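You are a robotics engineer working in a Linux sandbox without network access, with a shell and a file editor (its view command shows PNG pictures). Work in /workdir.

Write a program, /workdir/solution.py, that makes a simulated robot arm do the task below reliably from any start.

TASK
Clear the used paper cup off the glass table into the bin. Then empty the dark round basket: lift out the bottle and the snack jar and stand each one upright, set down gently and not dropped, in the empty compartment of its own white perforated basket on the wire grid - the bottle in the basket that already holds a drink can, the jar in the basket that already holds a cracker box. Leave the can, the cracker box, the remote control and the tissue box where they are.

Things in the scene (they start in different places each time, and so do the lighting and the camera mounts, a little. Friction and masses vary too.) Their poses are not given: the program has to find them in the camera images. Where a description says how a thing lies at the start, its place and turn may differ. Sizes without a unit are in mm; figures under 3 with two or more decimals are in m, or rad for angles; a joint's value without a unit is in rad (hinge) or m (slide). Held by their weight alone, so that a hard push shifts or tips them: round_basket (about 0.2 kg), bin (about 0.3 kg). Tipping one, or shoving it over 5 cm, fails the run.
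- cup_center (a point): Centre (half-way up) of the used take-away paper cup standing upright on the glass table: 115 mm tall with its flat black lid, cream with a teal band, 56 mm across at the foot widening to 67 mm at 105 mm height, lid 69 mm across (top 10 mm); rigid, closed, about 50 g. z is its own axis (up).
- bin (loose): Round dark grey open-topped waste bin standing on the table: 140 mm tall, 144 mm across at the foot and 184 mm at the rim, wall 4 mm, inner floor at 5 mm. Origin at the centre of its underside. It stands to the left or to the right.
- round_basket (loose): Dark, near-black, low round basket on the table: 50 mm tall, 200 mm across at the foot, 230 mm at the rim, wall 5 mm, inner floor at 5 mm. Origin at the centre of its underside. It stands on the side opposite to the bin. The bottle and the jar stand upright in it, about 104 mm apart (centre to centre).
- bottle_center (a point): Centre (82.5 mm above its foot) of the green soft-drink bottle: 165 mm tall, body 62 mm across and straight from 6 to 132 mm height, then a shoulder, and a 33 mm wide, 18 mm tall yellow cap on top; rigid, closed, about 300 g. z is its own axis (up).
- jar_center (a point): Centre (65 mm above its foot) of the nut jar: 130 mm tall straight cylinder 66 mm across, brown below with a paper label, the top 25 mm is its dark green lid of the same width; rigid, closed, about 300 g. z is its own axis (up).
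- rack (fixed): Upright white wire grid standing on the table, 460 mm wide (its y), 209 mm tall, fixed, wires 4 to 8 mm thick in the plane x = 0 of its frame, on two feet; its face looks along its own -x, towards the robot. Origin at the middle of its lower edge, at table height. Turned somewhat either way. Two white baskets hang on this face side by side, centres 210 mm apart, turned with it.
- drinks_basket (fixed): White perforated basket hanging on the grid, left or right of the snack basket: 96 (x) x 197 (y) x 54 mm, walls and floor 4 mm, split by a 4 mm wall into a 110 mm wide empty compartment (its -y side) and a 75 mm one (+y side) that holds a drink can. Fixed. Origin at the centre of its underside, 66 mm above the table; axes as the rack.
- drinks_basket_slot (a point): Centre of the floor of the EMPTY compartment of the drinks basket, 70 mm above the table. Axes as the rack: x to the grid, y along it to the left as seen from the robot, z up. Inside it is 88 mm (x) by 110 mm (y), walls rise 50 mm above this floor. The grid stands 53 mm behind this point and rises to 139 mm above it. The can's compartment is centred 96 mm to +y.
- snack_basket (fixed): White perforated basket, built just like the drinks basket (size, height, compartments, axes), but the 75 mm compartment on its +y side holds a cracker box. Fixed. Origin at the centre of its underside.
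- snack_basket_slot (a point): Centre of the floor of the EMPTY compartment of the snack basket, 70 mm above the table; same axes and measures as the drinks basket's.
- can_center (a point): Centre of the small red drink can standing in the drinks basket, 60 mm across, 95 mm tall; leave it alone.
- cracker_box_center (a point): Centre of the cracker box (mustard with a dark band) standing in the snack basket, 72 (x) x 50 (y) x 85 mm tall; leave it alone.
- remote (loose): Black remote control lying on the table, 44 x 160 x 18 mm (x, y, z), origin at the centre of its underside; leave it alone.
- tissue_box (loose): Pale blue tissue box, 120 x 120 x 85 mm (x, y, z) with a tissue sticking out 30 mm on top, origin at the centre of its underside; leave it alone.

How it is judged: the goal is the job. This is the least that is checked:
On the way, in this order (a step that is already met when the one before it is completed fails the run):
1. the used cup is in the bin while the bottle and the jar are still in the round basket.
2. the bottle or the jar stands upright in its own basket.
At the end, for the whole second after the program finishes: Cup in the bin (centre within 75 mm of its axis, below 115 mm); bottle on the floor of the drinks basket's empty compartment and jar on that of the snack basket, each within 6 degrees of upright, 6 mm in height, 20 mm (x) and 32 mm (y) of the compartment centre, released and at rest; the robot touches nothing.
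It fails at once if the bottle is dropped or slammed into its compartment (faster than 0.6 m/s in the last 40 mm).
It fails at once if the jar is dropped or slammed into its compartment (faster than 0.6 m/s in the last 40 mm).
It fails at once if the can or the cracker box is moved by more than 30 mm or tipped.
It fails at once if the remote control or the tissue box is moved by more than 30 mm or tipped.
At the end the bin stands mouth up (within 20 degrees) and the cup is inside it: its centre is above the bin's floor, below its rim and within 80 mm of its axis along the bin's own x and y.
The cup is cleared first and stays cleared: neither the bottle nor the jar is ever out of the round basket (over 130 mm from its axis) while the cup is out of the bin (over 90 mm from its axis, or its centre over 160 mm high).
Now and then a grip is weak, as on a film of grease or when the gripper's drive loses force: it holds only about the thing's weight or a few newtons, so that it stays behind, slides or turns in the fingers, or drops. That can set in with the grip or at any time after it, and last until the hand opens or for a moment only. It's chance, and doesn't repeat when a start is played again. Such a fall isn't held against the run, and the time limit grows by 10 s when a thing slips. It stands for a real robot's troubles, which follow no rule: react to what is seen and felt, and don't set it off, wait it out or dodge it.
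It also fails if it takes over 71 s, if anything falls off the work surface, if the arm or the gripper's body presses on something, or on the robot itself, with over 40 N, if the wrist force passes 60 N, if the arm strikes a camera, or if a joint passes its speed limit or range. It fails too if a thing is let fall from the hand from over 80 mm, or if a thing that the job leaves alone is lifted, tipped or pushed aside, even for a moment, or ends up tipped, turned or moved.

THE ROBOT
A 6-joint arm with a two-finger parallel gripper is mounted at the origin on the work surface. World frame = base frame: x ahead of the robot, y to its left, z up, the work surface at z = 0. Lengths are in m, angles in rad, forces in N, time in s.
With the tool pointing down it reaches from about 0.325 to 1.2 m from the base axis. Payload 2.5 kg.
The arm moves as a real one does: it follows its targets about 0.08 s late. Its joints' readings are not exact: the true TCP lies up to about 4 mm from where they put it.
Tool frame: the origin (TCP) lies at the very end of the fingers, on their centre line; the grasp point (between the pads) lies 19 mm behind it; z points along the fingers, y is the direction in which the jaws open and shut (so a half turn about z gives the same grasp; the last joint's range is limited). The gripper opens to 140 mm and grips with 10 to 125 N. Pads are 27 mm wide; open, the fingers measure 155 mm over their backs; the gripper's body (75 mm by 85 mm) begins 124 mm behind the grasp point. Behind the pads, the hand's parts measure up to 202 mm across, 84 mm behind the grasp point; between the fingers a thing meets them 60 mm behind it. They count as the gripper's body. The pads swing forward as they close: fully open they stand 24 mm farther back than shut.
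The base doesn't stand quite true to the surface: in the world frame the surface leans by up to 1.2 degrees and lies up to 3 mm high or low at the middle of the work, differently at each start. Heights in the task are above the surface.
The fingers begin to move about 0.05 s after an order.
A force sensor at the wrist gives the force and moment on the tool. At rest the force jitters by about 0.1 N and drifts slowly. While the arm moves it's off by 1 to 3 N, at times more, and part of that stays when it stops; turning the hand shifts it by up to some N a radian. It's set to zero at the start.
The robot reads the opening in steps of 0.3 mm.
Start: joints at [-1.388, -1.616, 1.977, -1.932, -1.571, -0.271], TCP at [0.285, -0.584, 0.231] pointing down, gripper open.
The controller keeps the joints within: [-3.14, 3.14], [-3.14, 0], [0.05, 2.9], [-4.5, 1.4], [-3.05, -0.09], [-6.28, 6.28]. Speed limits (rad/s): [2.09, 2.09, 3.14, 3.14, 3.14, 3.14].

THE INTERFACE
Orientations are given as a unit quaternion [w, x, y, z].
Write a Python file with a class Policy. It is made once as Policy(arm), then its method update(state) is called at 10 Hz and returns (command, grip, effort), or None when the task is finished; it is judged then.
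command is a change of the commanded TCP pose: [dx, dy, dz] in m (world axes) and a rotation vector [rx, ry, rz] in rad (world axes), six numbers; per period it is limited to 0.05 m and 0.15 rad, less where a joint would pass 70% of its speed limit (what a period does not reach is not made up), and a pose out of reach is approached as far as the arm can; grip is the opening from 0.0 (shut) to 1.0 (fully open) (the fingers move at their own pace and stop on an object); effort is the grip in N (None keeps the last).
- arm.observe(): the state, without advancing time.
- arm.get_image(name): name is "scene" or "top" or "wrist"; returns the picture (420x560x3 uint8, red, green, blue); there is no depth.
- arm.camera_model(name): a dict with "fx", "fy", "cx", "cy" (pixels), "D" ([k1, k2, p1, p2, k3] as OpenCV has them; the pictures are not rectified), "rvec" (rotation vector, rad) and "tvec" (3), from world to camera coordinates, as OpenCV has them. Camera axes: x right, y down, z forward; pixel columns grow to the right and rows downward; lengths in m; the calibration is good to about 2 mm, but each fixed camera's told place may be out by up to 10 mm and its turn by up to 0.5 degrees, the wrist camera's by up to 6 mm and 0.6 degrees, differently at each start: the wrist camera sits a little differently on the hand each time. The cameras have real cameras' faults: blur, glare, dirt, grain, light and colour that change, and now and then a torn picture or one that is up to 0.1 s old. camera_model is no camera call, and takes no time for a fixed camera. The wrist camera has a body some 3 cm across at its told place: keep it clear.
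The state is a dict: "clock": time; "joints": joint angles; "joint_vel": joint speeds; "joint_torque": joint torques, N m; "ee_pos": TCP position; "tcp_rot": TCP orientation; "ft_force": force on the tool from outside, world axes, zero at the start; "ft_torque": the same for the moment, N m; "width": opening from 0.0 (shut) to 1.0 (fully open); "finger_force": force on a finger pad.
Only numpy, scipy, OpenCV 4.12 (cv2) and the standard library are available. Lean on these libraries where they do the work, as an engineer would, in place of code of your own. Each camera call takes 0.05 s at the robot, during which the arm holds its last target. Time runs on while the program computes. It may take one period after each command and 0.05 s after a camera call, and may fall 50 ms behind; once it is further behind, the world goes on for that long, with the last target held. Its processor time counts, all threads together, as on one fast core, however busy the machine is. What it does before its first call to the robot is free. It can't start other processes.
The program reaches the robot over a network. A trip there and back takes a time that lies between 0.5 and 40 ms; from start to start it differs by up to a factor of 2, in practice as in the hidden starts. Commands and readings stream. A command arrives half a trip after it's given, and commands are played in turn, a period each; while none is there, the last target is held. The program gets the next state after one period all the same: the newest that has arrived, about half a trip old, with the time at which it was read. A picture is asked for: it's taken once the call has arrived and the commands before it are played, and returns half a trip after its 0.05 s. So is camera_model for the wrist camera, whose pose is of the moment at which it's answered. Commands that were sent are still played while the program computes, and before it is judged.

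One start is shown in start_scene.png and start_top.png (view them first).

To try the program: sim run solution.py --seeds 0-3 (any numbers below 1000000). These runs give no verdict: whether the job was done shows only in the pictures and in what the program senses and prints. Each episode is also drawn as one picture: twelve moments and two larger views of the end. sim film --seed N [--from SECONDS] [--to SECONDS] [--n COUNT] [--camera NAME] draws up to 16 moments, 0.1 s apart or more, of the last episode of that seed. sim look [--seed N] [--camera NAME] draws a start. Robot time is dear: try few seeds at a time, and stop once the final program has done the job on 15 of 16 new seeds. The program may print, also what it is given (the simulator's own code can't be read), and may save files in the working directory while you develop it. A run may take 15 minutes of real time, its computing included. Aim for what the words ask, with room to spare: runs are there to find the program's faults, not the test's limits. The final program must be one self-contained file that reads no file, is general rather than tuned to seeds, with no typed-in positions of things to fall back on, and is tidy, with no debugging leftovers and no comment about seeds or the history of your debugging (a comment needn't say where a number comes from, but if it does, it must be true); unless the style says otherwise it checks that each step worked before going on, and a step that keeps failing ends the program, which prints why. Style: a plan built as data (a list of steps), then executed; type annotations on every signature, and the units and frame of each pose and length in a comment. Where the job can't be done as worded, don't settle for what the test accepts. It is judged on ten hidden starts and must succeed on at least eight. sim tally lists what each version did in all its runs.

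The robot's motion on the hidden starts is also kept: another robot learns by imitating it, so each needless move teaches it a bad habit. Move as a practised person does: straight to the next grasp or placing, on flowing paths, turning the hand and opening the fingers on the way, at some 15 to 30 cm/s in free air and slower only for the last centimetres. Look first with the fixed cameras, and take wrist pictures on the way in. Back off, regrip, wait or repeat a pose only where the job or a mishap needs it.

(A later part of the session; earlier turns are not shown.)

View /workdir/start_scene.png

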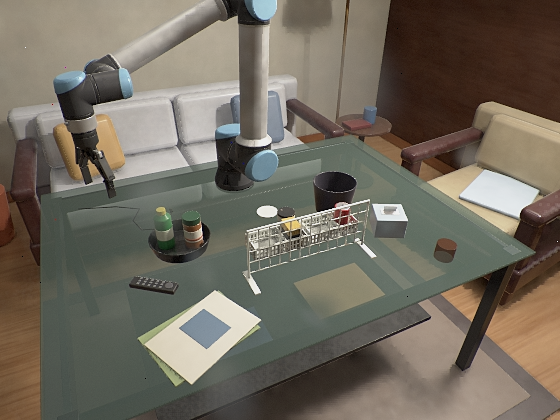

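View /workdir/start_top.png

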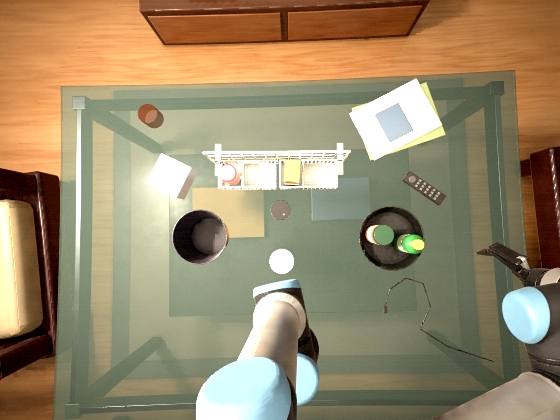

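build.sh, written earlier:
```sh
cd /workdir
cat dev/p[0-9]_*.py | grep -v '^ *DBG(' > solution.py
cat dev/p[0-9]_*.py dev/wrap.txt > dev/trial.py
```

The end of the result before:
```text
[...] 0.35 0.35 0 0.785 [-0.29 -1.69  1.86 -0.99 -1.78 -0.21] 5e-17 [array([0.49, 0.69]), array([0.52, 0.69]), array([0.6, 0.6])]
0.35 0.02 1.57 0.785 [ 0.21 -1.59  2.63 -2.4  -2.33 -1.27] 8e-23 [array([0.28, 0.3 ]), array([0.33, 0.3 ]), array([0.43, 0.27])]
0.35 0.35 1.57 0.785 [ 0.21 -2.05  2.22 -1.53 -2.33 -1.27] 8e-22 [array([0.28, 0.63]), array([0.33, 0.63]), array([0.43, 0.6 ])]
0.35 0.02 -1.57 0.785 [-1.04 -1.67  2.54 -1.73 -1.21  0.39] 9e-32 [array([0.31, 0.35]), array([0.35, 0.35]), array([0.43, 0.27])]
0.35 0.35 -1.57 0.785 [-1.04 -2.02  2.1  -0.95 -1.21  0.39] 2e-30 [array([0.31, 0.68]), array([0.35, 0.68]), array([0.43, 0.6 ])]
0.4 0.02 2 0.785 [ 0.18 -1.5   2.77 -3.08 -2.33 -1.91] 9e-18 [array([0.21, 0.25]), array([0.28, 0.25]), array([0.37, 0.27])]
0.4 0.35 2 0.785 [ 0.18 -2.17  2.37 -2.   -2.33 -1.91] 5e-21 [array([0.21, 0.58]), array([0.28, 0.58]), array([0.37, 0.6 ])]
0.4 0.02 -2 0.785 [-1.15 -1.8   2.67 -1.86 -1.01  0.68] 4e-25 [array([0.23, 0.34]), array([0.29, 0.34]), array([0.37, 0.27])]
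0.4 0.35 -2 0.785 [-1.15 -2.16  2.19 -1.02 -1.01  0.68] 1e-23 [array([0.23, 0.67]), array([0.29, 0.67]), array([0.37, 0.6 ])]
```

```bash
cd /workdir; python3 - <<'E'
import sys;sys.path.insert(0,'/workdir/dev');from ed import sub
sub('dev/p5_motion.py',
('''              + 0.01 * len(way))''','''              + 0.01 * len(way) + 1.5 * (way[0][2] - ceiling))  # rather around than over'''),
('''    """Whether the wrist, some 0.39 m behind the TCP, stays well away from the base axis."""
    return bool(np.hypot(*transform(tool_pose(hand), [0, 0, -0.39])[:2]) > 0.33)
''','''    """Whether the fingers and the wrist, 0.36 m behind them, stay well away from the base axis."""
    wrist = transform(tool_pose(hand), [0, 0, -0.36])
    return bool(np.hypot(*hand[:2]) > 0.22 and np.hypot(*wrist[:2]) > 0.33 + 0.06 * abs(hand[4]))
'''))
sub('dev/p6_policy.py',
('''def planned_load(shape: Shape, tilt: float = 0.0) -> Load:
    """The hold to aim for; shallower on a lying thing, to keep the fingertips off the table."""
    return Load(shape, 0.0, -(0.014 if tilt else GRASP_DEPTH) - pad_setback(2 * shape.radius), tilt)
''','''def planned_load(shape: Shape, tilt: float = 0.0, lower: float = 0.0) -> Load:
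    """The hold to aim for, `lower` (m) nearer to the foot than the grip height.

    It is shallower on a lying thing, to keep the fingertips off the table.
    """
    depth = (0.014 if tilt else GRASP_DEPTH) + pad_setback(2 * shape.radius)
    return Load(shape, lower * np.sin(tilt), -depth - lower * np.cos(tilt), tilt)
'''),
('''            slanted, plumb = planned_load(shape, thing.pitch - SLANT), planned_load(shape, thing.pitch)
            load = slanted if suits(slanted, thing, 0.005) else plumb
            if not suits(load, thing, -0.008):
                raise StepFailed(f"the {shape.name} lies where the hand cannot get at it")
            pitch = 0.0 if load is slanted else np.pi / 2
''','''            slanted = planned_load(shape, thing.pitch - SLANT)
            holds = [slanted] + [planned_load(shape, thing.pitch - lean, shape.grip_height - at)
                                 for lean in (0.0, -0.5, 0.5)
                                 for at in (shape.height / 2, 0.03, shape.grip_height)]
            load = next((hold for room in (0.005, -0.008) for hold in holds
                         if suits(hold, thing, room)), None)
            if load is None:
                raise StepFailed(f"the {shape.name} lies where the hand cannot get at it")
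            pitch = 0.0 if load is slanted else np.pi / 2
'''),
("if suits(planned_load(shape, SLANT), t, 0.025)), None)","if suits(load, t, 0.02)\n                           and suits(planned_load(shape, SLANT), t, 0.02)), None)"),
("TRIES = 4","TRIES = 5"))
E
sh dev/build.sh
echo "{'bottle':('drop',1.6),'jar':('drop',1.5)}" > dev/fault.txt; sim run dev/trial.py --seeds 8-9 | tee /tmp/o; for f in $(grep -o 'data/run.*pkl' /tmp/o); do python3 dev/show.py $f 0 0 | awk '$1>17' | cut -c1-220; echo; done
```

```text
seed 8: ran (42.8 s, 1.17 s of it while the program computed)
  peaks (forces smoothed over 0.04 s; joint_speed as a share of its limit): {'wrist_N': 32.78, 'joint_speed': 0.3}
  printed:
    15.7 s: could not stand the bottle beside the can: the grip has gone weak
    16.1 s: could not let go of the bottle: the bottle is slipping out of the fingers
    18.2 s: could not pick up the bottle: the bottle is not where it was seen
    30.6 s: could not pick up the jar: the jar is slipping out of the fingers
    33.3 s: could not pick up the jar: the grip has gone weak
    33.7 s: could not let go of the jar: the jar is slipping out of the fingers
    41.3 s: done
    data/run_16659270.pkl
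seed 9: stopped at 14.90 s: the force at the wrist passed 60 N (14.9 s, 0.42 s of it while the program computed)
  peaks (forces smoothed over 0.04 s; joint_speed as a share of its limit): {'wrist_N': 60.78, 'joint_speed': 0.3}
  printed:
    14.8 s: could not stand the bottle beside the can: the bottle is slipping out of the fingers
seed 8 drawn, picture: /workdir/pics/film_34_8.png
seed 9 drawn, picture: /workdir/pics/film_34_9.png
2 run
17.7 w:bott 0.30/1.0(-13.5,-4.1) w:roun 0.49/0.8(-0.1,0.3)
18.2 w:bott 0.18/1.0(-18.2,-13.8)
18.4 w:bottl None
19.3 :bottl [1.93, 0.7, 0.58, 0.56, 0.52, 0.52, 0.47, 0.28, 0.19, 0.0] t:bott 0.82/1.0(3.9,-2.0) s:bott 0.61/0.3(-1.8,1.4) w:bott 0.77/1.0(5.9,-2.2) :stray [0.498, 0.066, 0.0, 0.0] :route [[0.551, 0.309, 0.281], [0.498, 
21.4 w:bott 0.74/0.8(-0.8,0.1) w:roun 0.48/0.6(-0.1,1.1)
21.8 w:bott 0.72/1.0(-0.3,-0.6)
23.9 :route [[0.499, 0.067, 0.263], [0.522, 0.024, 0.263], [0.59, 0.011, 0.26]]
24.2 w:load 0.61/0.8(0.1,-1.2) w:rack 0.66/0.3(0.1,0.1) w:rack 0.70/0.9(-0.3,0.1)
24.6 w:load 0.61/0.8(-0.0,-1.2) w:rack 0.61/0.4(0.5,-0.3) w:rack 0.70/0.7(0.0,-0.4)
26.0 :touch [0.388, -0.018, -0.721]
26.7 w:bott 0.67/1.0(0.1,-1.9) :route [[0.59, 0.011, 0.267], [0.544, 0.166, 0.266], [0.474, 0.398, 0.176]]
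28.2 w:jar 0.56/0.8(-0.9,0.6) w:roun 0.61/0.9(-0.8,-0.3)
28.6 w:jar 0.71/1.0(-0.2,0.2)
31.2 w:jar 0.71/1.0(0.0,0.3)
31.4 :route [[0.474, 0.398, 0.171], [0.473, 0.398, 0.176]]
31.5 w:jar 0.73/1.0(0.0,0.1) w:roun 0.66/0.8(-0.3,0.2)
31.9 w:jar 0.73/1.0(0.0,-0.0)
33.2 :INJ d [0.473, 0.398, 0.071]
33.3 w:load 0.61/0.8(0.2,-0.2)
33.9 w:load 0.57/0.7(0.2,-0.4)
34.2 :touch [1.349, 0.642, 3.678]
34.4 w:jar 0.63/0.9(-0.5,-1.0)
35.9 :route [[0.474, 0.399, 0.234], [0.427, -0.154, 0.236], [0.559, -0.196, 0.233]]
38.4 w:load 0.57/0.7(-0.0,-0.3) w:rack 0.61/0.7(0.6,-1.1) w:rack 0.54/0.2(0.1,-1.0)
38.8 w:load 0.56/0.7(-0.3,-0.4) w:rack 0.70/0.7(0.2,-1.2) w:rack 0.66/0.2(-0.3,-1.1)
40.2 :touch [0.073, 0.074, -1.091]
40.9 w:jar 0.56/0.9(0.3,0.1)
```

```bash
cd /workdir; sim film --seed 9 --from 13.4 --to 14.9 --n 16 --camera wrist; python3 dev/show.py data/run_16659270.pkl 29.5 34.5 | grep cpu;python3 dev/show.py data/run_16659270.pkl 15.4 19 | grep -E 'cpu|^1[5-7]\.. '
```

```text
picture: /workdir/pics/part_0_9.png
29.55 [0.474 0.398 0.074] 0.0714 [ 3.3 -0.2 -0.9] w102.0 f0.0 cpu0 0
29.65 [0.474 0.398 0.072] 0.0714 [ 3.8 -0.8 -0.6] w92.0 f0.0 cpu0 0
29.75 [0.474 0.398 0.071] 0.0714 [ 3.5 -0.2 -0.3] w67.2 f0.0 cpu0 0
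29.85 [0.474 0.398 0.071] 0.0725 [ 3.1 -0.9  1.6] w65.3 f20.6 cpu0 1
29.95 [0.474 0.398 0.072] 0.0759 [ 3.  -0.2 -3.3] w65.3 f20.7 cpu1 1
30.05 [0.474 0.398 0.073] 0.0841 [ 3.5 -0.5 -1.3] w65.3 f20.5 cpu0 1
30.15 [0.473 0.398 0.078] 0.0976 [ 3.9  0.5 -2.3] w65.3 f20.5 cpu0 1
30.25 [0.473 0.398 0.087] 0.1168 [ 3.4 -0.1 -3.6] w65.3 f20.5 cpu0 1
30.35 [0.473 0.398 0.102] 0.1391 [ 2.4  0.5 -1.8] w65.0 f20.5 cpu0 1
30.45 [0.474 0.398 0.122] 0.1629 [ 2.6 -0.3 -0.6] w64.4 f20.4 cpu0 1
30.55 [0.474 0.398 0.144] 0.1629 [ 4.9 -1.  -0.8] w43.3 f0.0 cpu0 0
30.65 [0.475 0.399 0.162] 0.1629 [ 4.8 -0.3  3.2] w3.5 f0.0 cpu1 0
30.75 [0.474 0.399 0.163] 0.1629 [ 3.7 -0.5 -0.3] w0.0 f0.0 cpu0 0
30.85 [0.474 0.398 0.163] 0.1629 [ 3.5 -0.1 -0.4] w10.0 f0.0 cpu1 0
30.95 [0.474 0.398 0.163] 0.1629 [ 3.5 -0.1 -0.1] w34.9 f0.0 cpu0 0
31.05 [0.474 0.398 0.163] 0.1629 [ 3.5 -0.3 -0.2] w60.0 f0.0 cpu0 0
31.15 [0.474 0.398 0.163] 0.1629 [ 3.5 -0.3 -0.1] w84.8 f0.0 cpu0 0
31.25 [0.474 0.398 0.163] 0.1638 [ 3.5 -0.5 -0.3] w87.9 f0.0 cpu66 0
31.40 [0.474 0.398 0.163] 0.1661 [ 3.5 -0.6 -0.4] w87.9 f0.0 cpu85 0
31.50 [0.474 0.398 0.164] 0.1698 [ 4.1 -0.2 -0.7] w98.0 f0.0 cpu56 0
31.66 [0.474 0.398 0.167] 0.1715 [ 3.8 -0.2 -0.7] w102.0 f0.0 cpu2 0
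31.76 [0.474 0.398 0.17 ] 0.1684 [ 3.8 -0.1  0.7] w102.0 f0.0 cpu0 0
31.86 [0.474 0.399 0.171] 0.1591 [ 3.8 -0.4  0.6] w102.0 f0.0 cpu45 0
32.01 [0.473 0.399 0.166] 0.1459 [4.5 0.1 0.6] w102.0 f0.0 cpu0 0
32.11 [0.473 0.399 0.156] 0.1310 [ 3.2 -1.  -1.2] w102.0 f0.0 cpu0 0
32.21 [0.473 0.398 0.143] 0.1161 [ 3.9 -0.9  1.5] w102.0 f0.0 cpu0 0
32.31 [0.473 0.398 0.128] 0.1019 [ 4.4 -2.4 -0.3] w102.0 f0.0 cpu0 0
32.41 [0.473 0.398 0.113] 0.0894 [ 3.8 -0.8  0.2] w102.0 f0.0 cpu0 0
32.51 [0.473 0.398 0.099] 0.0802 [ 3.1  0.3 -1.7] w102.0 f0.0 cpu0 0
32.61 [0.473 0.398 0.088] 0.0744 [ 3.7  0.8 -1. ] w102.0 f0.0 cpu0 0
32.71 [0.473 0.398 0.079] 0.0719 [ 4.2 -1.2  1.1] w102.0 f0.0 cpu0 0
32.81 [0.473 0.398 0.074] 0.0711 [ 3.5 -1.4 -0.5] w102.0 f0.0 cpu0 0
32.91 [0.473 0.398 0.072] 0.0711 [ 3.5 -0.6 -0.3] w92.0 f0.0 cpu0 0
33.01 [0.473 0.398 0.071] 0.0711 [ 3.2 -0.2 -0.2] w67.2 f0.0 cpu0 0
33.11 [0.473 0.398 0.071] 0.0722 [ 3.2 -0.2  1.5] w65.3 f20.7 cpu0 1
33.21 [0.473 0.398 0.071] 0.0755 [ 3.3 -0.2 -3.2] w65.3 f20.7 cpu0 1
33.31 [0.473 0.398 0.073] 0.0753 [ 3.4 -0.1  0.2] w75.4 f0.0 cpu24 1
33.47 [0.473 0.398 0.075] 0.0749 [ 3.5 -0.3  0.1] w83.8 f0.0 cpu0 1
33.57 [0.473 0.398 0.075] 0.0740 [ 3.6 -0.2 -0. ] w74.1 f0.0 cpu0 1
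33.67 [0.473 0.398 0.075] 0.0740 [ 0.3 -2.4 12.6] w65.3 f20.1 cpu0 0
33.77 [0.474 0.399 0.075] 0.0740 [-0.3 -2.7 16.8] w65.3 f20.4 cpu0 0
33.87 [0.474 0.399 0.075] 0.0738 [-0.  -2.4 16. ] w65.3 f20.4 cpu35 1
34.02 [0.474 0.399 0.075] 0.0734 [-0.8 -2.8 17.9] w65.3 f20.4 cpu1 1
34.12 [0.474 0.399 0.075] 0.0725 [-0.7 -2.9 21.7] w65.3 f20.7 cpu0 1
34.22 [0.474 0.399 0.075] 0.0747 [-2.8 -3.1 30.8] w65.3 f21.3 cpu1 0
34.32 [0.474 0.399 0.074] 0.0747 [ 3.1 -0.5 -0.4] w75.4 f0.0 cpu1 0
34.42 [0.474 0.399 0.075] 0.0743 [ 3.7 -0.1  0.2] w87.9 f0.0 cpu54 0
15.6 :INJ d [0.507, 0.128, 0.262]
15.7 w:load 0.55/0.9(0.2,-1.3)
16.7 w:bott 0.34/0.6(2.9,-3.7) :route [[0.481, 0.033, 0.234], [0.552, 0.312, 0.206]]
17.7 w:bott 0.30/1.0(-13.5,-4.1) w:roun 0.49/0.8(-0.1,0.3)
15.43 [0.518 0.181 0.262] 0.2622 [ 2.8  0.3 -3.2] w61.2 f20.6 cpu0 1
15.53 [0.512 0.155 0.262] 0.2623 [ 2.5  0.6 -0.2] w61.2 f20.6 cpu0 1
15.62 [0.507 0.128 0.262] 0.2623 [ 4.6  0.7 -0.8] w61.2 f20.6 cpu0 1
15.72 [0.502 0.102 0.262] 0.2594 [ 4.6 -1.5  1.2] w71.0 f0.0 cpu22 1
15.88 [0.496 0.074 0.262] 0.2509 [5.1 0.4 1.4] w83.8 f0.0 cpu0 1
15.97 [0.491 0.054 0.257] 0.2337 [ 3.9 -2.2 -1.1] w74.1 f0.0 cpu0 1
16.07 [0.486 0.039 0.247] 0.2337 [ 3.3 -2.3  1.1] w49.3 f0.0 cpu1 0
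16.18 [0.481 0.033 0.235] 0.2337 [ 2.9 -0.9 -2.7] w24.2 f0.0 cpu0 0
16.27 [0.481 0.033 0.233] 0.2337 [ 3.2 -0.4  0. ] w0.9 f0.0 cpu0 0
16.38 [0.481 0.033 0.234] 0.2337 [ 3.3 -0.2  0.1] w10.0 f0.0 cpu0 0
16.48 [0.481 0.033 0.234] 0.2337 [ 3.2 -0.1  0.1] w34.9 f0.0 cpu0 0
16.57 [0.481 0.033 0.234] 0.2337 [ 3.2 -0.2  0.3] w60.0 f0.0 cpu0 0
16.68 [0.481 0.033 0.234] 0.2334 [ 3.2 -0.4  0.2] w82.9 f0.0 cpu107 0
16.83 [0.481 0.034 0.234] 0.2326 [ 3.3 -0.9  0.3] w93.9 f0.0 cpu0 0
16.93 [0.482 0.038 0.233] 0.2309 [3.6 0.6 1.3] w98.0 f0.0 cpu0 0
17.03 [0.485 0.048 0.232] 0.2286 [ 3.  -1.9  1. ] w98.0 f0.0 cpu0 0
17.13 [0.49  0.066 0.23 ] 0.2260 [4.4 1.  1.3] w98.0 f0.0 cpu1 0
17.23 [0.496 0.089 0.228] 0.2235 [ 2.3 -1.2  2.4] w98.0 f0.0 cpu1 0
17.33 [0.502 0.114 0.226] 0.2209 [3.  0.3 0.8] w98.0 f0.0 cpu0 0
17.43 [0.508 0.14  0.223] 0.2184 [5.2 0.1 1. ] w98.0 f0.0 cpu0 0
17.53 [0.515 0.165 0.22 ] 0.2158 [ 2.8 -2.  -0.4] w98.0 f0.0 cpu0 0
17.63 [0.521 0.19  0.218] 0.2133 [ 2.7 -0.5  1.9] w98.0 f0.0 cpu0 0
17.73 [0.528 0.216 0.215] 0.2107 [3.7 1.5 0. ] w98.0 f0.0 cpu38 0
17.88 [0.535 0.243 0.213] 0.2073 [ 0.8  0.2 -1.2] w98.0 f0.0 cpu0 0
17.98 [0.541 0.266 0.21 ] 0.2020 [ 4.2 -0.4 -0.7] w98.0 f0.0 cpu0 0
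18.08 [0.546 0.287 0.206] 0.1942 [4.6 0.3 1. ] w98.0 f0.0 cpu0 0
18.18 [0.55  0.302 0.2  ] 0.1942 [ 3.3 -0.2  0.8] w98.0 f0.0 cpu30 0
18.34 [0.551 0.309 0.194] 0.1942 [ 3.2 -0.  -0.3] w98.0 f0.0 cpu0 0
18.44 [0.551 0.309 0.194] 0.1966 [ 3.7 -0.4 -0.1] w98.0 f0.0 cpu16 0
18.59 [0.551 0.309 0.195] 0.2038 [ 3.7  0.  -0.2] w98.0 f0.0 cpu0 0
18.69 [0.551 0.309 0.198] 0.2182 [ 3.8 -0.3 -1. ] w98.0 f0.0 cpu0 0
18.79 [0.551 0.309 0.207] 0.2374 [ 5.2 -0.6 -0.8] w98.0 f0.0 cpu0 0
18.89 [0.551 0.309 0.222] 0.2566 [ 4.1 -0.2 -0.7] w98.0 f0.0 cpu0 0
18.99 [0.551 0.309 0.241] 0.2710 [ 2.8 -0.2  1.2] w108.0 f0.0 cpu0 0
```

View /workdir/pics/part_0_9.png

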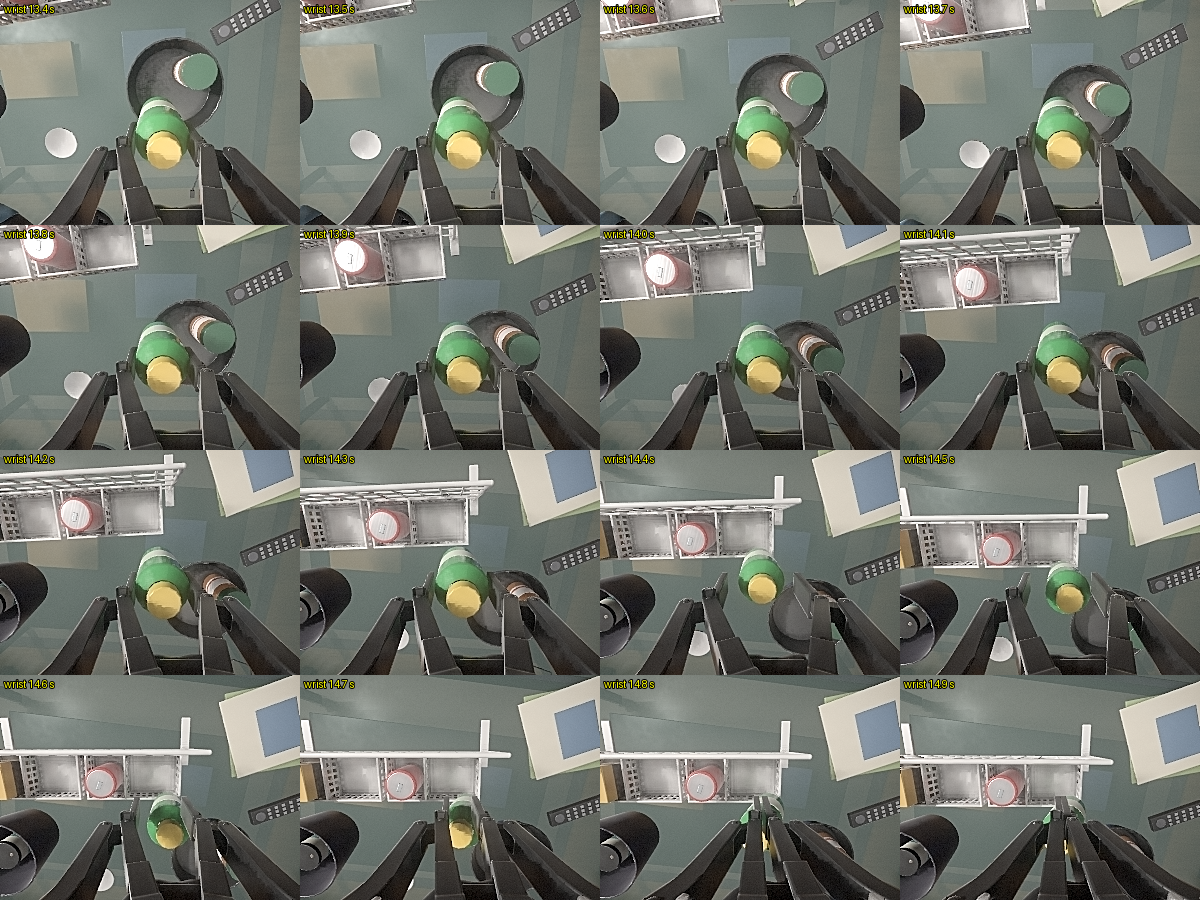

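```bash
cd /workdir; python3 - <<'E'
import sys;sys.path.insert(0,'/workdir/dev');from ed import sub
sub('dev/p4_world.py',("GOOD_MATCH = 0.33","GOOD_MATCH = 0.37"))
sub('dev/p6_policy.py',
("HOVER = 0.045","SQUEEZE = 0.014  # m less than a thing's width to which the fingers are ordered\nHOVER = 0.045"),
('''        if self.load and self.width() < self.held_width - 0.008:
            self.motion.halt(self.motion.sent)
            raise StepFailed(f"the {self.load.shape.name} is slipping out of the fingers")
''','''        if self.load and self.width() < 2 * self.load.shape.radius - SQUEEZE / 2:
            hand = self.motion.sent.copy()
            hand[2] = max(hand[2], self.state["ee_pos"][2] + 0.005)  # keep off what has fallen
            self.motion.halt(hand)
            self.load = None
            raise StepFailed("it slipped out of the fingers")
'''),
('''        self.held_width = 0.0  # m between the pads when they took hold
''',''),
('''        yield from self.work_fingers(0.0)
        if abs(self.width() - 2 * thing.shape.radius) > 0.007:''','''        yield from self.work_fingers(2 * thing.shape.radius - SQUEEZE)
        if abs(self.width() - 2 * thing.shape.radius) > SQUEEZE / 2:'''),
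("self.held_width, self.committed = self.width(), False","self.committed = False"),
('''        load, self.load = self.load, None
        if load and self.width() < self.held_width - 0.008:
            yield from self.work_fingers(0.0)  # they may yet catch a narrower part
        if not load or self.width() < 0.02:
''','''        if self.load is None:
'''),
("        self.load, self.held_width, self.committed = load, self.width(), True\n","        self.committed = True\n"),
("        if not expected.pitch and self.glance(shape)[0]:","        beneath = np.hypot(*(expected.place - self.motion.lead[:3])[:2]) < 0.06\n        if beneath and not expected.pitch and self.glance(shape)[0]:"),
)
sub('dev/wrap.txt',('''        else: yield from super().take(load,thing,height)
''','''        elif f and f[0]=='tip':
            del self.F[thing.shape.name]
            yield from super().take(load,thing,height)
            t=Thing(thing.shape,np.array([f[1],f[2],f[3]]),.035,f[4])
            yield from self.glide(self.hand_for(load,t,.19),TRAVEL)
            yield from self.glide(self.hand_for(load,t,0),TRAVEL); yield from self.settle()
            self.load=None; yield from self.work_fingers(.13); yield from self.rise_to(.2)
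            yield from self.glide(self.motion.lead*[1,1,1,1,0],TRAVEL)
            raise StepFailed('INJECTED TIP')
        else: yield from super().take(load,thing,height)
'''),
('''        if r is None:
''','''        if r is not None and len(self.log)%10==0: _pk.dump(dict(log=self.log,pics=[],models=self.models,L=_L),open('data/part_%d.pkl'%self.id,'wb'))
        if r is None:
'''),("self.t0={};","self.t0={}; self.id=_time.time_ns()//1000000%10**8;"))
E
sh dev/build.sh
echo "{'bottle':('tip',.43,0,-1.2,.6),'cup':('tip',.45,.0,1.8,.6)}" > dev/fault.txt; sim run dev/trial.py --seeds 10 | tee /tmp/o; for f in $(grep -o 'data/run.*pkl' /tmp/o); do python3 dev/show.py $f 0 0 | cut -c1-220; echo; done
```

```text
seed 10: ran (41.34 s, 5.19 s of it while the program computed)
  peaks (forces smoothed over 0.04 s; joint_speed as a share of its limit): {'wrist_N': 9.61, 'joint_speed': 0.39}
  printed:
    9.5 s: could not pick up the cup: INJECTED TIP
    14.7 s: could not stand the cup up: the fingers closed to 59 mm
    20.4 s: could not stand the cup up: the fingers closed to 59 mm
    26.5 s: could not stand the cup up: the fingers closed to 59 mm
    32.5 s: could not stand the cup up: the fingers closed to 59 mm
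    38.4 s: could not stand the cup up: the fingers closed to 59 mm
    giving up: the steps for the cup keep failing
    data/run_16854929.pkl
seed 10 drawn, picture: /workdir/pics/film_35_10.png
1 run
2.4 w:cup 0.44/0.8(2.7,1.8) w:rack 0.62/0.2(2.4,1.0) w:rack None
2.7 w:cup 0.77/1.0(1.6,-0.2)
10.5 :cup [1.22, 1.01, 0.91, 0.74, 0.74, 0.72, 0.63, 0.62, 0.25, 0.19] :stray [0.444, 0.02, 1.807, 1.544] :route [[0.441, 0.04, 0.28], [0.431, 0.074, 0.262]]
12.0 w:cup 0.77/1.0(-0.6,0.2) w:roun 0.70/0.5(0.6,0.9)
13.4 w:cup 0.77/1.0(0.4,0.1)
16.6 :cup [1.75, 1.28, 1.01, 0.99, 0.98, 0.91, 0.79, 0.38, 0.29, 0.11] :stray [0.44, 0.021, 1.773, 1.565] :route [[0.429, 0.075, 0.281], [0.429, 0.076, 0.261]]
17.8 w:cup 0.77/1.0(0.0,1.0) w:roun 0.70/0.5(0.3,-0.0)
19.2 w:cup 0.73/1.0(0.5,0.2)
22.3 :cup [1.75, 1.28, 1.02, 1.0, 0.97, 0.91, 0.64, 0.36, 0.29, 0.11] :stray [0.443, 0.022, 1.797, 1.57] :route [[0.43, 0.075, 0.281], [0.43, 0.076, 0.261]]
23.9 w:cup 0.77/1.0(0.3,1.1) w:roun 0.71/0.5(0.2,0.1)
25.2 w:cup 0.76/1.0(0.4,0.2)
28.4 :cup [1.79, 1.27, 1.04, 1.02, 0.98, 0.93, 0.61, 0.46, 0.29, 0.11] :stray [0.443, 0.021, 1.78, 1.559] :route [[0.432, 0.075, 0.281], [0.432, 0.075, 0.261]]
29.8 w:cup 0.77/1.0(0.0,0.8) w:roun 0.70/0.5(0.1,0.1)
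31.2 w:cup 0.75/1.0(0.4,0.1)
34.4 :cup [1.78, 1.28, 1.04, 1.01, 0.99, 0.94, 0.48, 0.38, 0.28, 0.11] :stray [0.445, 0.021, 1.783, 1.562] :route [[0.433, 0.075, 0.281], [0.433, 0.075, 0.261]]
35.7 w:cup 0.77/1.0(0.1,0.7) w:roun 0.70/0.5(0.1,0.1)
37.1 w:cup 0.75/1.0(0.4,0.1)
```

```bash
cd /workdir; python3 dev/show.py data/run_16854929.pkl 13.9 15.3 | grep cpu; sim film --seed 10 --from 13.4 --to 15 --n 8 --camera wrist
```

View /workdir/pics/part_1_10.png

```text
13.95 [0.429 0.075 0.06 ] 0.0349 [ 1.3  0.2 -1. ] w104.9 f0.0 cpu0 0
14.05 [0.429 0.075 0.046] 0.0258 [ 1.4 -0.6 -1.1] w104.9 f0.0 cpu0 0
14.15 [0.429 0.075 0.034] 0.0199 [ 2.3 -1.4 -0.7] w104.9 f0.0 cpu1 0
14.25 [0.429 0.075 0.025] 0.0174 [ 3.  -1.2 -1. ] w104.9 f0.0 cpu0 0
14.35 [0.429 0.075 0.02 ] 0.0166 [ 2.4 -0.4 -0.3] w104.9 f0.0 cpu1 0
14.45 [0.429 0.075 0.017] 0.0166 [ 2.3 -1.2 -0.5] w97.0 f0.0 cpu1 0
14.55 [0.429 0.075 0.017] 0.0166 [ 2.3 -1.  -0.3] w72.2 f0.0 cpu0 0
14.65 [0.43  0.075 0.017] 0.0166 [ 2.8 -0.8  6.2] w59.3 f59.6 cpu0 0
14.75 [0.429 0.075 0.017] 0.0166 [ 2.2 -0.6  0. ] w67.2 f0.0 cpu0 0
14.85 [0.429 0.075 0.017] 0.0189 [ 2.6 -0.7 -0.1] w90.1 f0.0 cpu0 0
14.95 [0.429 0.075 0.017] 0.0256 [ 2.6 -0.5 -0.6] w91.1 f0.0 cpu0 0
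15.05 [0.429 0.075 0.02 ] 0.0392 [ 3.1 -0.4 -0.5] w91.1 f0.0 cpu1 0
15.15 [0.429 0.075 0.028] 0.0573 [ 3.6 -1.9 -0.8] w91.1 f0.0 cpu1 0
15.25 [0.429 0.075 0.042] 0.0776 [ 0.9  0.4 -1.6] w91.1 f0.0 cpu0 0
picture: /workdir/pics/part_1_10.png
```

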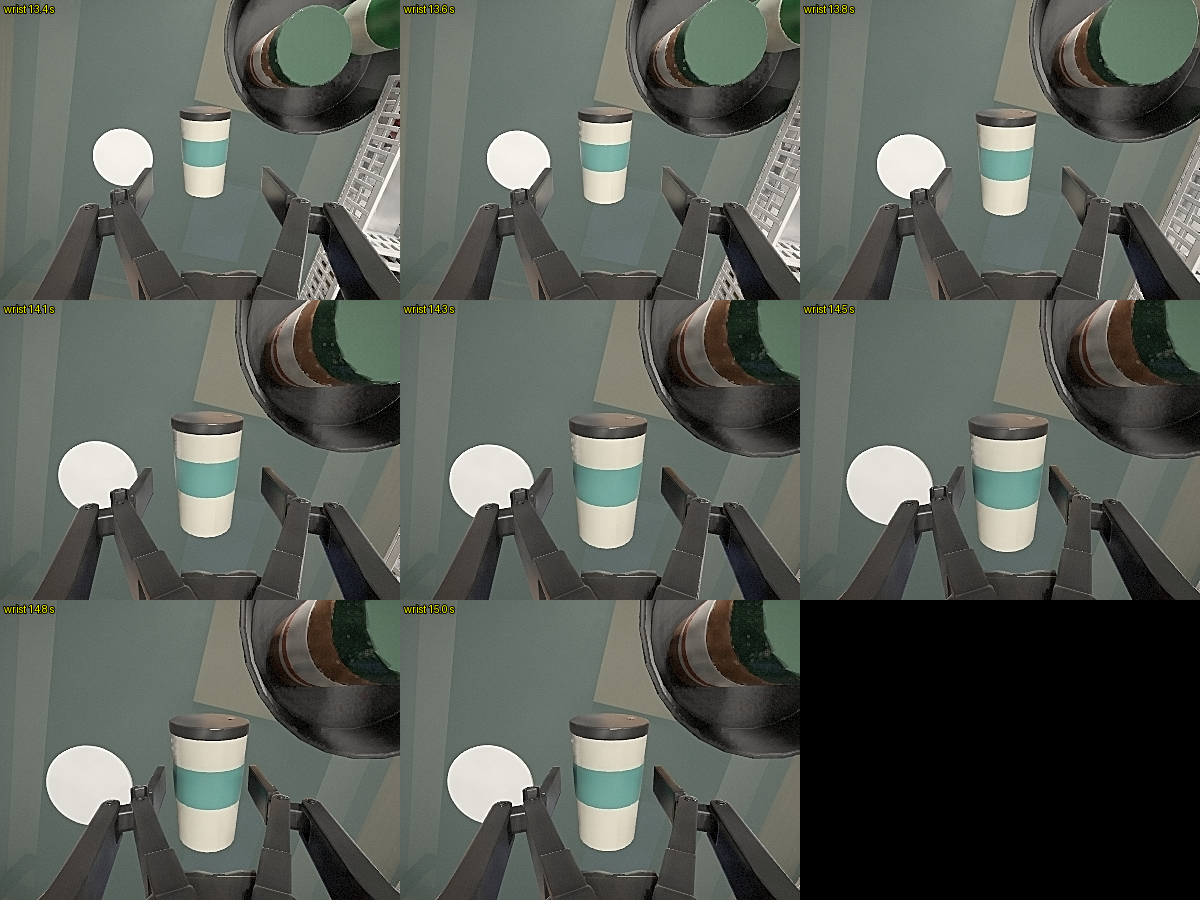

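```bash
cd /workdir; python3 - <<'E'
import sys;sys.path.insert(0,'/workdir/dev');from ed import sub
sub('dev/p6_policy.py',("SQUEEZE = 0.014","SQUEEZE = 0.020"),
("if self.load and self.width() < 2 * self.load.shape.radius - SQUEEZE / 2:","if self.load and not self.spans(self.load.shape):"),
("if abs(self.width() - 2 * thing.shape.radius) > SQUEEZE / 2:","if not self.spans(thing.shape):"),
('''    def grips_well''','''    def spans(self, shape: Shape) -> bool:
        """Whether the fingers have stopped at a width that this thing's body has."""
        return 0.005 - SQUEEZE < self.width() - 2 * shape.radius < SQUEEZE

    def grips_well'''))
E
sh dev/build.sh
sim run dev/trial.py --seeds 10 | tee /tmp/o; for f in $(grep -o 'data/run.*pkl' /tmp/o); do python3 dev/show.py $f 0 0 | cut -c1-220; echo; done
```

```text
seed 10: ran (82.74 s, 2.94 s of it while the program computed)
  peaks (forces smoothed over 0.04 s; joint_speed as a share of its limit): {'wrist_N': 29.02, 'joint_speed': 0.43}
  printed:
    9.6 s: could not pick up the cup: INJECTED TIP
    47.9 s: could not pick up the bottle: INJECTED TIP
    62.9 s: could not pick up the bottle: the grip has gone weak
    66.6 s: could not pick up the bottle: it slipped out of the fingers
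    81.3 s: done
    data/run_17254467.pkl
seed 10 drawn, picture: /workdir/pics/film_36_10.png
1 run
2.5 w:cup 0.44/0.8(2.7,1.8) w:rack 0.61/0.2(2.5,1.0) w:rack None
2.8 w:cup 0.76/1.0(-2.1,-0.5)
10.6 :cup [1.2, 1.01, 0.94, 0.91, 0.75, 0.72, 0.62, 0.61, 0.25, 0.2] :stray [0.447, 0.022, 1.849, 1.526] :route [[0.441, 0.04, 0.28], [0.431, 0.075, 0.263]]
12.1 w:cup 0.73/1.0(-0.8,0.7) w:roun 0.71/0.5(-0.2,1.9)
13.5 w:cup 0.73/1.0(0.4,0.0)
18.6 w:load 0.58/0.9(0.7,0.5)
20.4 :touch [0.433, -0.161, 1.994]
21.6 w:cup 0.74/1.0(-0.6,0.2)
22.1 :route [[0.434, 0.036, 0.28], [0.448, 0.011, 0.267]]
22.8 w:cup 0.71/1.0(-0.0,-0.1) w:roun 0.53/0.5(-1.0,1.1)
24.1 w:cup 0.68/1.0(1.4,1.6)
28.0 w:load 0.68/0.8(0.5,1.0)
29.9 :touch [0.459, -0.28, 1.023]
31.4 w:cup 0.86/1.0(-2.1,-2.5)
31.5 :route [[0.441, 0.021, 0.172], [0.44, 0.031, 0.177]]
32.1 w:cup 0.70/1.0(0.6,0.6) w:rack None w:rack 0.63/0.2(1.6,0.1)
32.5 w:cup 0.74/1.0(0.8,0.2)
34.5 :route [[0.439, 0.03, 0.244], [0.351, -0.413, 0.257]]
36.0 w:load 0.78/0.7(1.1,-0.0) w:bin 0.63/0.7(3.3,0.3)
36.5 w:load 0.68/0.7(1.0,0.0) w:bin 0.61/0.7(2.1,-0.5)
38.2 :touch [0.389, -0.823, 1.16]
38.9 w:cup 0.64/1.0(0.7,-0.1) :route [[0.349, -0.415, 0.169], [0.576, 0.272, 0.21]]
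41.5 w:bott 0.71/1.0(1.6,2.0) w:roun 0.57/0.6(1.1,2.3)
42.0 w:bott 0.77/1.0(1.0,0.6)
48.9 :bottl [1.16, 1.14, 1.07, 1.06, 0.73, 0.69, 0.66, 0.64, 0.14, 0.0] :stray [0.425, -0.027, -1.221, 1.571] :route [[0.449, -0.049, 0.283], [0.462, -0.128, 0.27]]
51.1 w:bott 0.73/1.0(-0.3,-0.3) w:roun 0.50/0.5(-1.0,-0.2)
52.5 w:bott 0.63/1.0(0.2,1.0)
56.4 w:load 0.79/0.8(0.8,-1.3)
58.4 :touch [-0.201, 0.06, -1.32]
59.9 w:bott 0.90/1.0(0.0,-0.0) :route [[0.452, -0.062, 0.214], [0.453, -0.05, 0.204]]
60.9 w:bott 0.78/1.0(0.7,0.6) w:roun 0.62/0.2(3.5,0.0)
61.4 w:bott 0.80/1.0(0.7,0.3)
62.9 w:load 0.64/0.8(0.7,-1.2)
65.1 :touch [-0.013, 0.028, -11.337]
65.3 w:bott 0.72/1.0(0.3,0.6)
66.9 w:bott 0.79/1.0(-0.1,0.3)
67.2 :route [[0.451, -0.05, 0.199], [0.451, -0.05, 0.204]]
67.5 w:bott 0.80/1.0(0.1,0.1) w:roun 0.48/0.3(0.8,1.1)
68.0 w:bott 0.81/1.0(0.4,0.1)
70.0 :route [[0.451, -0.051, 0.265], [0.521, 0.024, 0.266], [0.66, 0.085, 0.263]]
70.8 w:load 0.54/0.8(0.8,-0.5) w:rack 0.66/0.5(-0.1,0.1) w:rack 0.63/0.6(0.5,1.3)
71.3 w:load 0.59/0.8(1.0,-1.4) w:rack 0.75/0.5(-0.4,-0.5) w:rack 0.71/0.6(0.4,-0.0)
72.6 :touch [-0.236, 0.031, -1.377]
73.3 w:bott 0.63/1.0(0.3,-1.7) :route [[0.659, 0.086, 0.269], [0.556, 0.162, 0.27], [0.487, 0.214, 0.181]]
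74.3 w:jar 0.69/0.9(0.7,-0.2) w:roun 0.54/0.7(1.1,0.3)
74.7 w:jar 0.70/1.0(0.6,-0.1)
76.7 :route [[0.488, 0.212, 0.241], [0.599, -0.115, 0.266], [0.661, -0.125, 0.233]]
78.1 w:load 0.52/0.7(-0.8,3.0) w:refit [-0.001, -0.02, 0.023, 0.54] w:rack 0.63/0.9(-0.3,-0.2) w:rack 0.67/0.4(-0.1,0.1)
78.8 w:load 0.50/0.7(0.6,-0.8) w:rack 0.70/0.7(0.5,-0.4) w:rack 0.70/0.2(0.5,-0.1)
80.1 :touch [-0.049, 0.021, 0.252]
80.8 w:jar 0.52/0.9(0.4,0.7)
```

View /workdir/pics/film_36_10.png

```bash
cd /workdir; python3 dev/show.py data/run_17254467.pkl 62.3 67 | grep cpu; python3 dev/show.py data/run_17254467.pkl 77.6 80.3 | grep cpu
```

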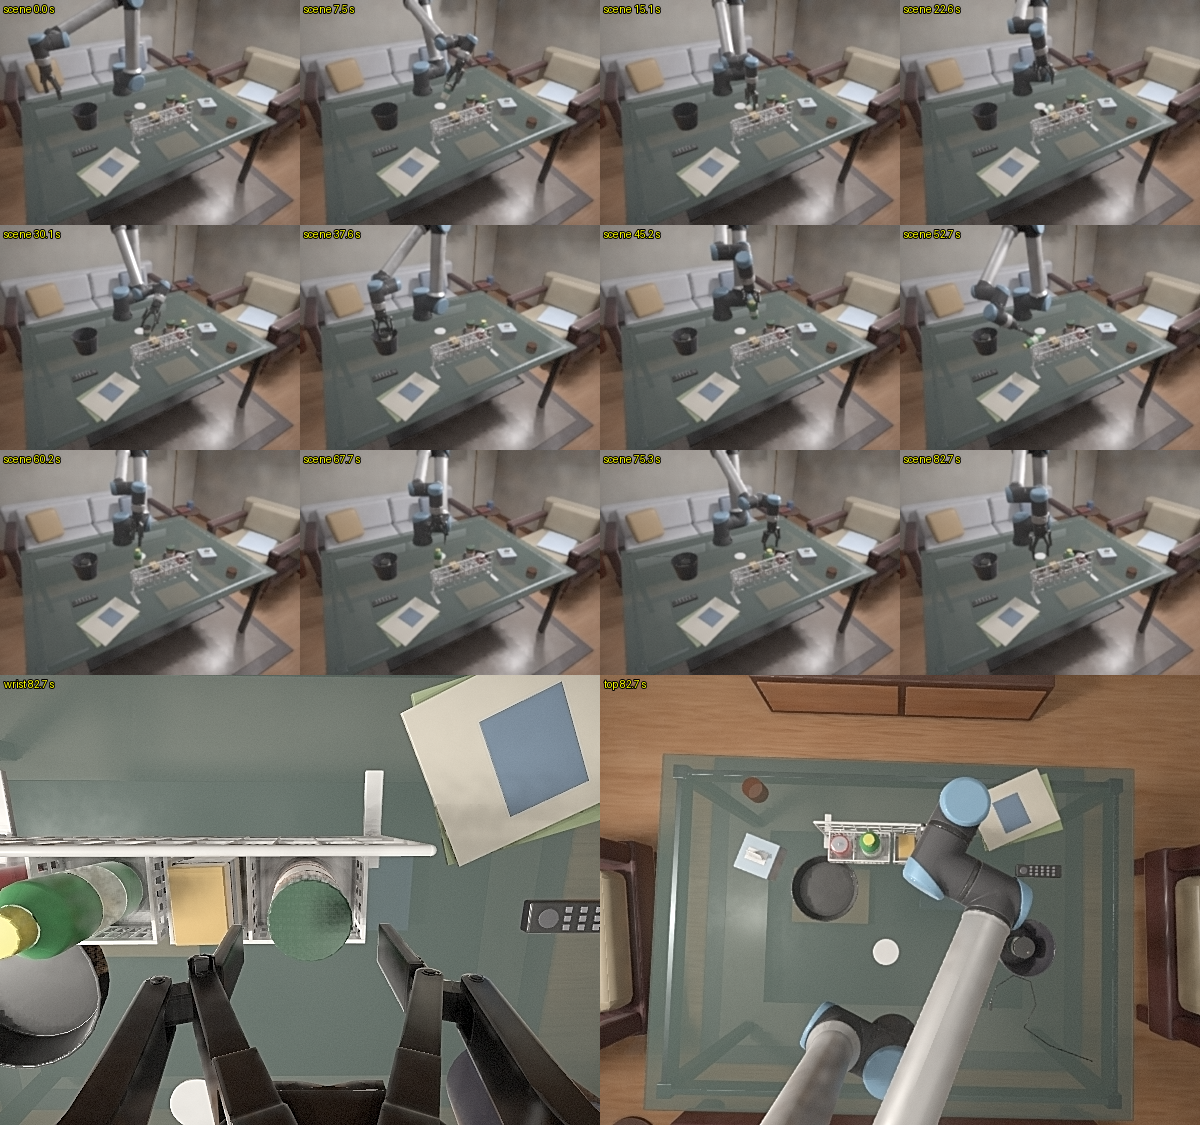

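```text
62.32 [ 0.451 -0.049  0.101] 0.0974 [-0.2 -0.6 -0.7] w98.0 f0.0 cpu0 0
62.42 [ 0.451 -0.049  0.098] 0.0974 [-0.5 -0.6 -0.8] w90.1 f0.0 cpu1 0
62.52 [ 0.451 -0.049  0.097] 0.0974 [-0.  -0.8 -0.1] w65.3 f0.0 cpu0 0
62.62 [ 0.451 -0.049  0.098] 0.0985 [-0.5 -0.6  3.2] w61.2 f20.1 cpu1 1
62.72 [ 0.451 -0.049  0.098] 0.1019 [-0.1 -0.8 -0.5] w61.2 f18.4 cpu0 1
62.82 [ 0.451 -0.049  0.099] 0.1102 [ 0.  -1.3 -1.9] w60.9 f12.6 cpu2 1
62.92 [ 0.451 -0.049  0.103] 0.1100 [ 0.  -0.4 -2.2] w60.9 f11.5 cpu61 1
63.08 [ 0.451 -0.05   0.11 ] 0.1095 [-0.5 -1.3 -0.7] w60.9 f9.8 cpu0 1
63.17 [ 0.451 -0.05   0.11 ] 0.1086 [-0.3 -1.2  1.3] w60.9 f9.9 cpu1 1
63.27 [ 0.451 -0.05   0.109] 0.1074 [-0.  0.  1.] w60.9 f9.7 cpu0 1
63.38 [ 0.451 -0.05   0.109] 0.1060 [-0.2 -0.7  1.3] w60.9 f9.7 cpu2 1
63.48 [ 0.451 -0.05   0.107] 0.1047 [ 0.8 -0.4  0.8] w60.9 f9.7 cpu0 1
63.58 [ 0.451 -0.05   0.106] 0.1033 [ 0.7 -0.8  1.1] w60.9 f9.7 cpu0 1
63.67 [ 0.451 -0.05   0.105] 0.1019 [0.3 0.2 1.1] w60.9 f9.7 cpu0 1
63.77 [ 0.451 -0.05   0.103] 0.1005 [-0.1 -0.4  1.3] w60.9 f9.7 cpu0 1
63.88 [ 0.451 -0.05   0.102] 0.0992 [-0.3 -0.2  1.2] w60.9 f9.7 cpu0 1
63.98 [ 0.451 -0.05   0.1  ] 0.0978 [-0.1 -1.2  1.3] w60.9 f9.7 cpu0 1
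64.08 [ 0.451 -0.05   0.099] 0.0964 [-0.2 -1.3  1.2] w60.9 f9.7 cpu0 1
64.17 [ 0.451 -0.05   0.098] 0.0950 [ 0.1 -0.9  1.4] w60.9 f9.7 cpu0 1
64.28 [ 0.451 -0.05   0.096] 0.0937 [-0.5 -1.1  0.8] w60.9 f9.7 cpu0 1
64.38 [ 0.451 -0.05   0.095] 0.0923 [-0.7 -1.   0.8] w60.9 f9.7 cpu0 1
64.47 [ 0.451 -0.049  0.094] 0.0909 [-0.1 -1.   0.9] w60.9 f9.7 cpu0 1
64.58 [ 0.451 -0.049  0.092] 0.0895 [-0.5 -1.2  1.7] w60.9 f9.7 cpu2 1
64.67 [ 0.451 -0.049  0.091] 0.0882 [-0.3 -1.2  1.3] w61.2 f9.7 cpu0 1
64.78 [ 0.451 -0.049  0.089] 0.0869 [-0.3 -1.2  0.8] w61.2 f9.7 cpu0 1
64.88 [ 0.451 -0.049  0.088] 0.0860 [-0.1 -1.5  1.1] w61.2 f9.7 cpu0 1
64.97 [ 0.451 -0.049  0.087] 0.0856 [-0.2 -1.6  1.2] w61.2 f9.7 cpu0 1
65.08 [ 0.451 -0.049  0.086] 0.0861 [-0.4 -1.6  1.1] w61.2 f9.7 cpu0 0
65.17 [ 0.451 -0.049  0.086] 0.0861 [-0.4 -0.7  0.1] w69.1 f0.0 cpu0 0
65.28 [ 0.451 -0.049  0.086] 0.0867 [-0.  -0.8  0.2] w83.8 f0.0 cpu83 0
65.43 [ 0.451 -0.049  0.086] 0.0886 [ 0.1 -0.7  0.1] w83.8 f0.0 cpu0 0
65.53 [ 0.451 -0.049  0.087] 0.0918 [ 0.  -0.8 -0.6] w84.2 f0.0 cpu1 0
65.63 [ 0.451 -0.049  0.089] 0.0949 [-0.5 -1.4 -0.7] w84.2 f0.0 cpu0 0
65.73 [ 0.451 -0.049  0.092] 0.0968 [ 0.5 -1.1  0.6] w84.2 f0.0 cpu0 0
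65.83 [ 0.451 -0.049  0.095] 0.0974 [ 0.4 -1.4 -0.2] w84.2 f0.0 cpu0 0
65.93 [ 0.451 -0.049  0.097] 0.0974 [ 0.1 -1.1 -0.1] w76.0 f0.0 cpu0 0
66.03 [ 0.451 -0.049  0.098] 0.0985 [-0.4 -1.1 -2.3] w60.6 f21.2 cpu1 1
66.13 [ 0.45  -0.049  0.098] 0.1019 [ 0.  -0.9 -2.5] w60.6 f21.2 cpu0 1
66.23 [ 0.45  -0.049  0.099] 0.1102 [-0.1 -1.1 -2. ] w60.6 f20.5 cpu2 1
66.33 [ 0.45  -0.049  0.103] 0.1239 [ 1.8 -0.8 -3.1] w60.6 f20.3 cpu0 1
66.43 [ 0.45  -0.049  0.112] 0.1437 [ 0.7 -1.7 -2.3] w60.3 f20.3 cpu0 1
66.53 [ 0.45  -0.049  0.127] 0.1668 [ 1.2 -2.2 -2.7] w59.7 f20.3 cpu1 1
66.63 [ 0.451 -0.05   0.148] 0.1668 [ 0.6 -1.   0.1] w42.4 f0.0 cpu0 0
66.73 [ 0.451 -0.05   0.165] 0.1668 [ 1.1 -0.6  4.3] w49.9 f0.0 cpu0 0
66.83 [ 0.451 -0.05   0.167] 0.1668 [ 0.  -0.5  0.2] w74.7 f0.0 cpu0 0
66.93 [ 0.451 -0.05   0.167] 0.1686 [ 0.2 -0.9 -0.3] w83.8 f0.0 cpu71 0
77.62 [0.54  0.058 0.252] 0.2563 [-0.1 -1.6 -4. ] w65.3 f20.9 cpu0 1
77.72 [0.549 0.033 0.254] 0.2582 [ 1.9 -2.5 -3.9] w65.3 f20.9 cpu0 1
77.83 [0.558 0.008 0.256] 0.2602 [ 0.6 -1.6 -4.2] w65.3 f20.9 cpu2 1
77.92 [ 0.566 -0.017  0.258] 0.2622 [ 1.  -1.3 -1.9] w65.3 f20.9 cpu0 1
78.03 [ 0.575 -0.043  0.26 ] 0.2627 [ 0.9 -2.2 -3.4] w65.3 f20.9 cpu0 1
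78.12 [ 0.584 -0.067  0.262] 0.2603 [ 0.7 -1.2 -4.7] w65.3 f20.8 cpu946 1
78.54 [ 0.595 -0.091  0.262] 0.2535 [-1.1  1.8 -1.1] w65.3 f21.0 cpu2 1
78.64 [ 0.607 -0.106  0.259] 0.2433 [-0.7 -3.5 -2.2] w65.3 f21.0 cpu1 1
78.74 [ 0.624 -0.116  0.252] 0.2309 [ 1.2 -2.7 -2.4] w65.3 f21.0 cpu0 1
78.84 [ 0.64  -0.121  0.241] 0.2171 [ 2.6 -2.2 -2.9] w65.3 f21.0 cpu111 1
79.00 [ 0.653 -0.124  0.227] 0.2025 [-1.5 -0.6 -1.1] w65.3 f20.9 cpu0 1
79.10 [ 0.659 -0.125  0.215] 0.1875 [ 0.1 -2.7 -4.5] w65.3 f20.9 cpu0 1
79.20 [ 0.661 -0.125  0.2  ] 0.1734 [ 1.8 -2.8 -3.9] w65.3 f20.9 cpu0 1
79.30 [ 0.661 -0.125  0.185] 0.1610 [ 0.5 -0.9 -4.1] w65.3 f20.9 cpu0 1
79.40 [ 0.661 -0.124  0.171] 0.1520 [ 0.8 -3.4 -4.1] w65.3 f20.9 cpu3 1
79.50 [ 0.661 -0.124  0.16 ] 0.1459 [-0.3 -1.  -4.8] w65.3 f20.9 cpu0 1
79.60 [ 0.66  -0.124  0.151] 0.1427 [ 0.2 -2.2 -3.5] w65.3 f20.9 cpu1 1
79.70 [ 0.66  -0.124  0.145] 0.1407 [ 1.7 -1.5 -4.4] w65.3 f20.9 cpu0 1
79.80 [ 0.66  -0.124  0.142] 0.1393 [ 0.6 -1.5 -4.2] w65.3 f20.9 cpu0 1
79.90 [ 0.66  -0.124  0.14 ] 0.1379 [ 0.5 -1.  -4. ] w65.3 f20.9 cpu0 1
80.00 [ 0.66  -0.124  0.139] 0.1365 [ 0.4 -1.4 -3.6] w65.3 f20.9 cpu0 1
80.10 [ 0.661 -0.124  0.138] 0.1377 [-3.7  0.3 11.3] w65.3 f21.9 cpu0 0
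80.20 [ 0.661 -0.124  0.137] 0.1377 [-0.  -1.4  0.2] w73.2 f0.0 cpu0 0
80.30 [ 0.661 -0.124  0.138] 0.1398 [ 0.4 -1.6  0.2] w87.9 f0.0 cpu0 0
```

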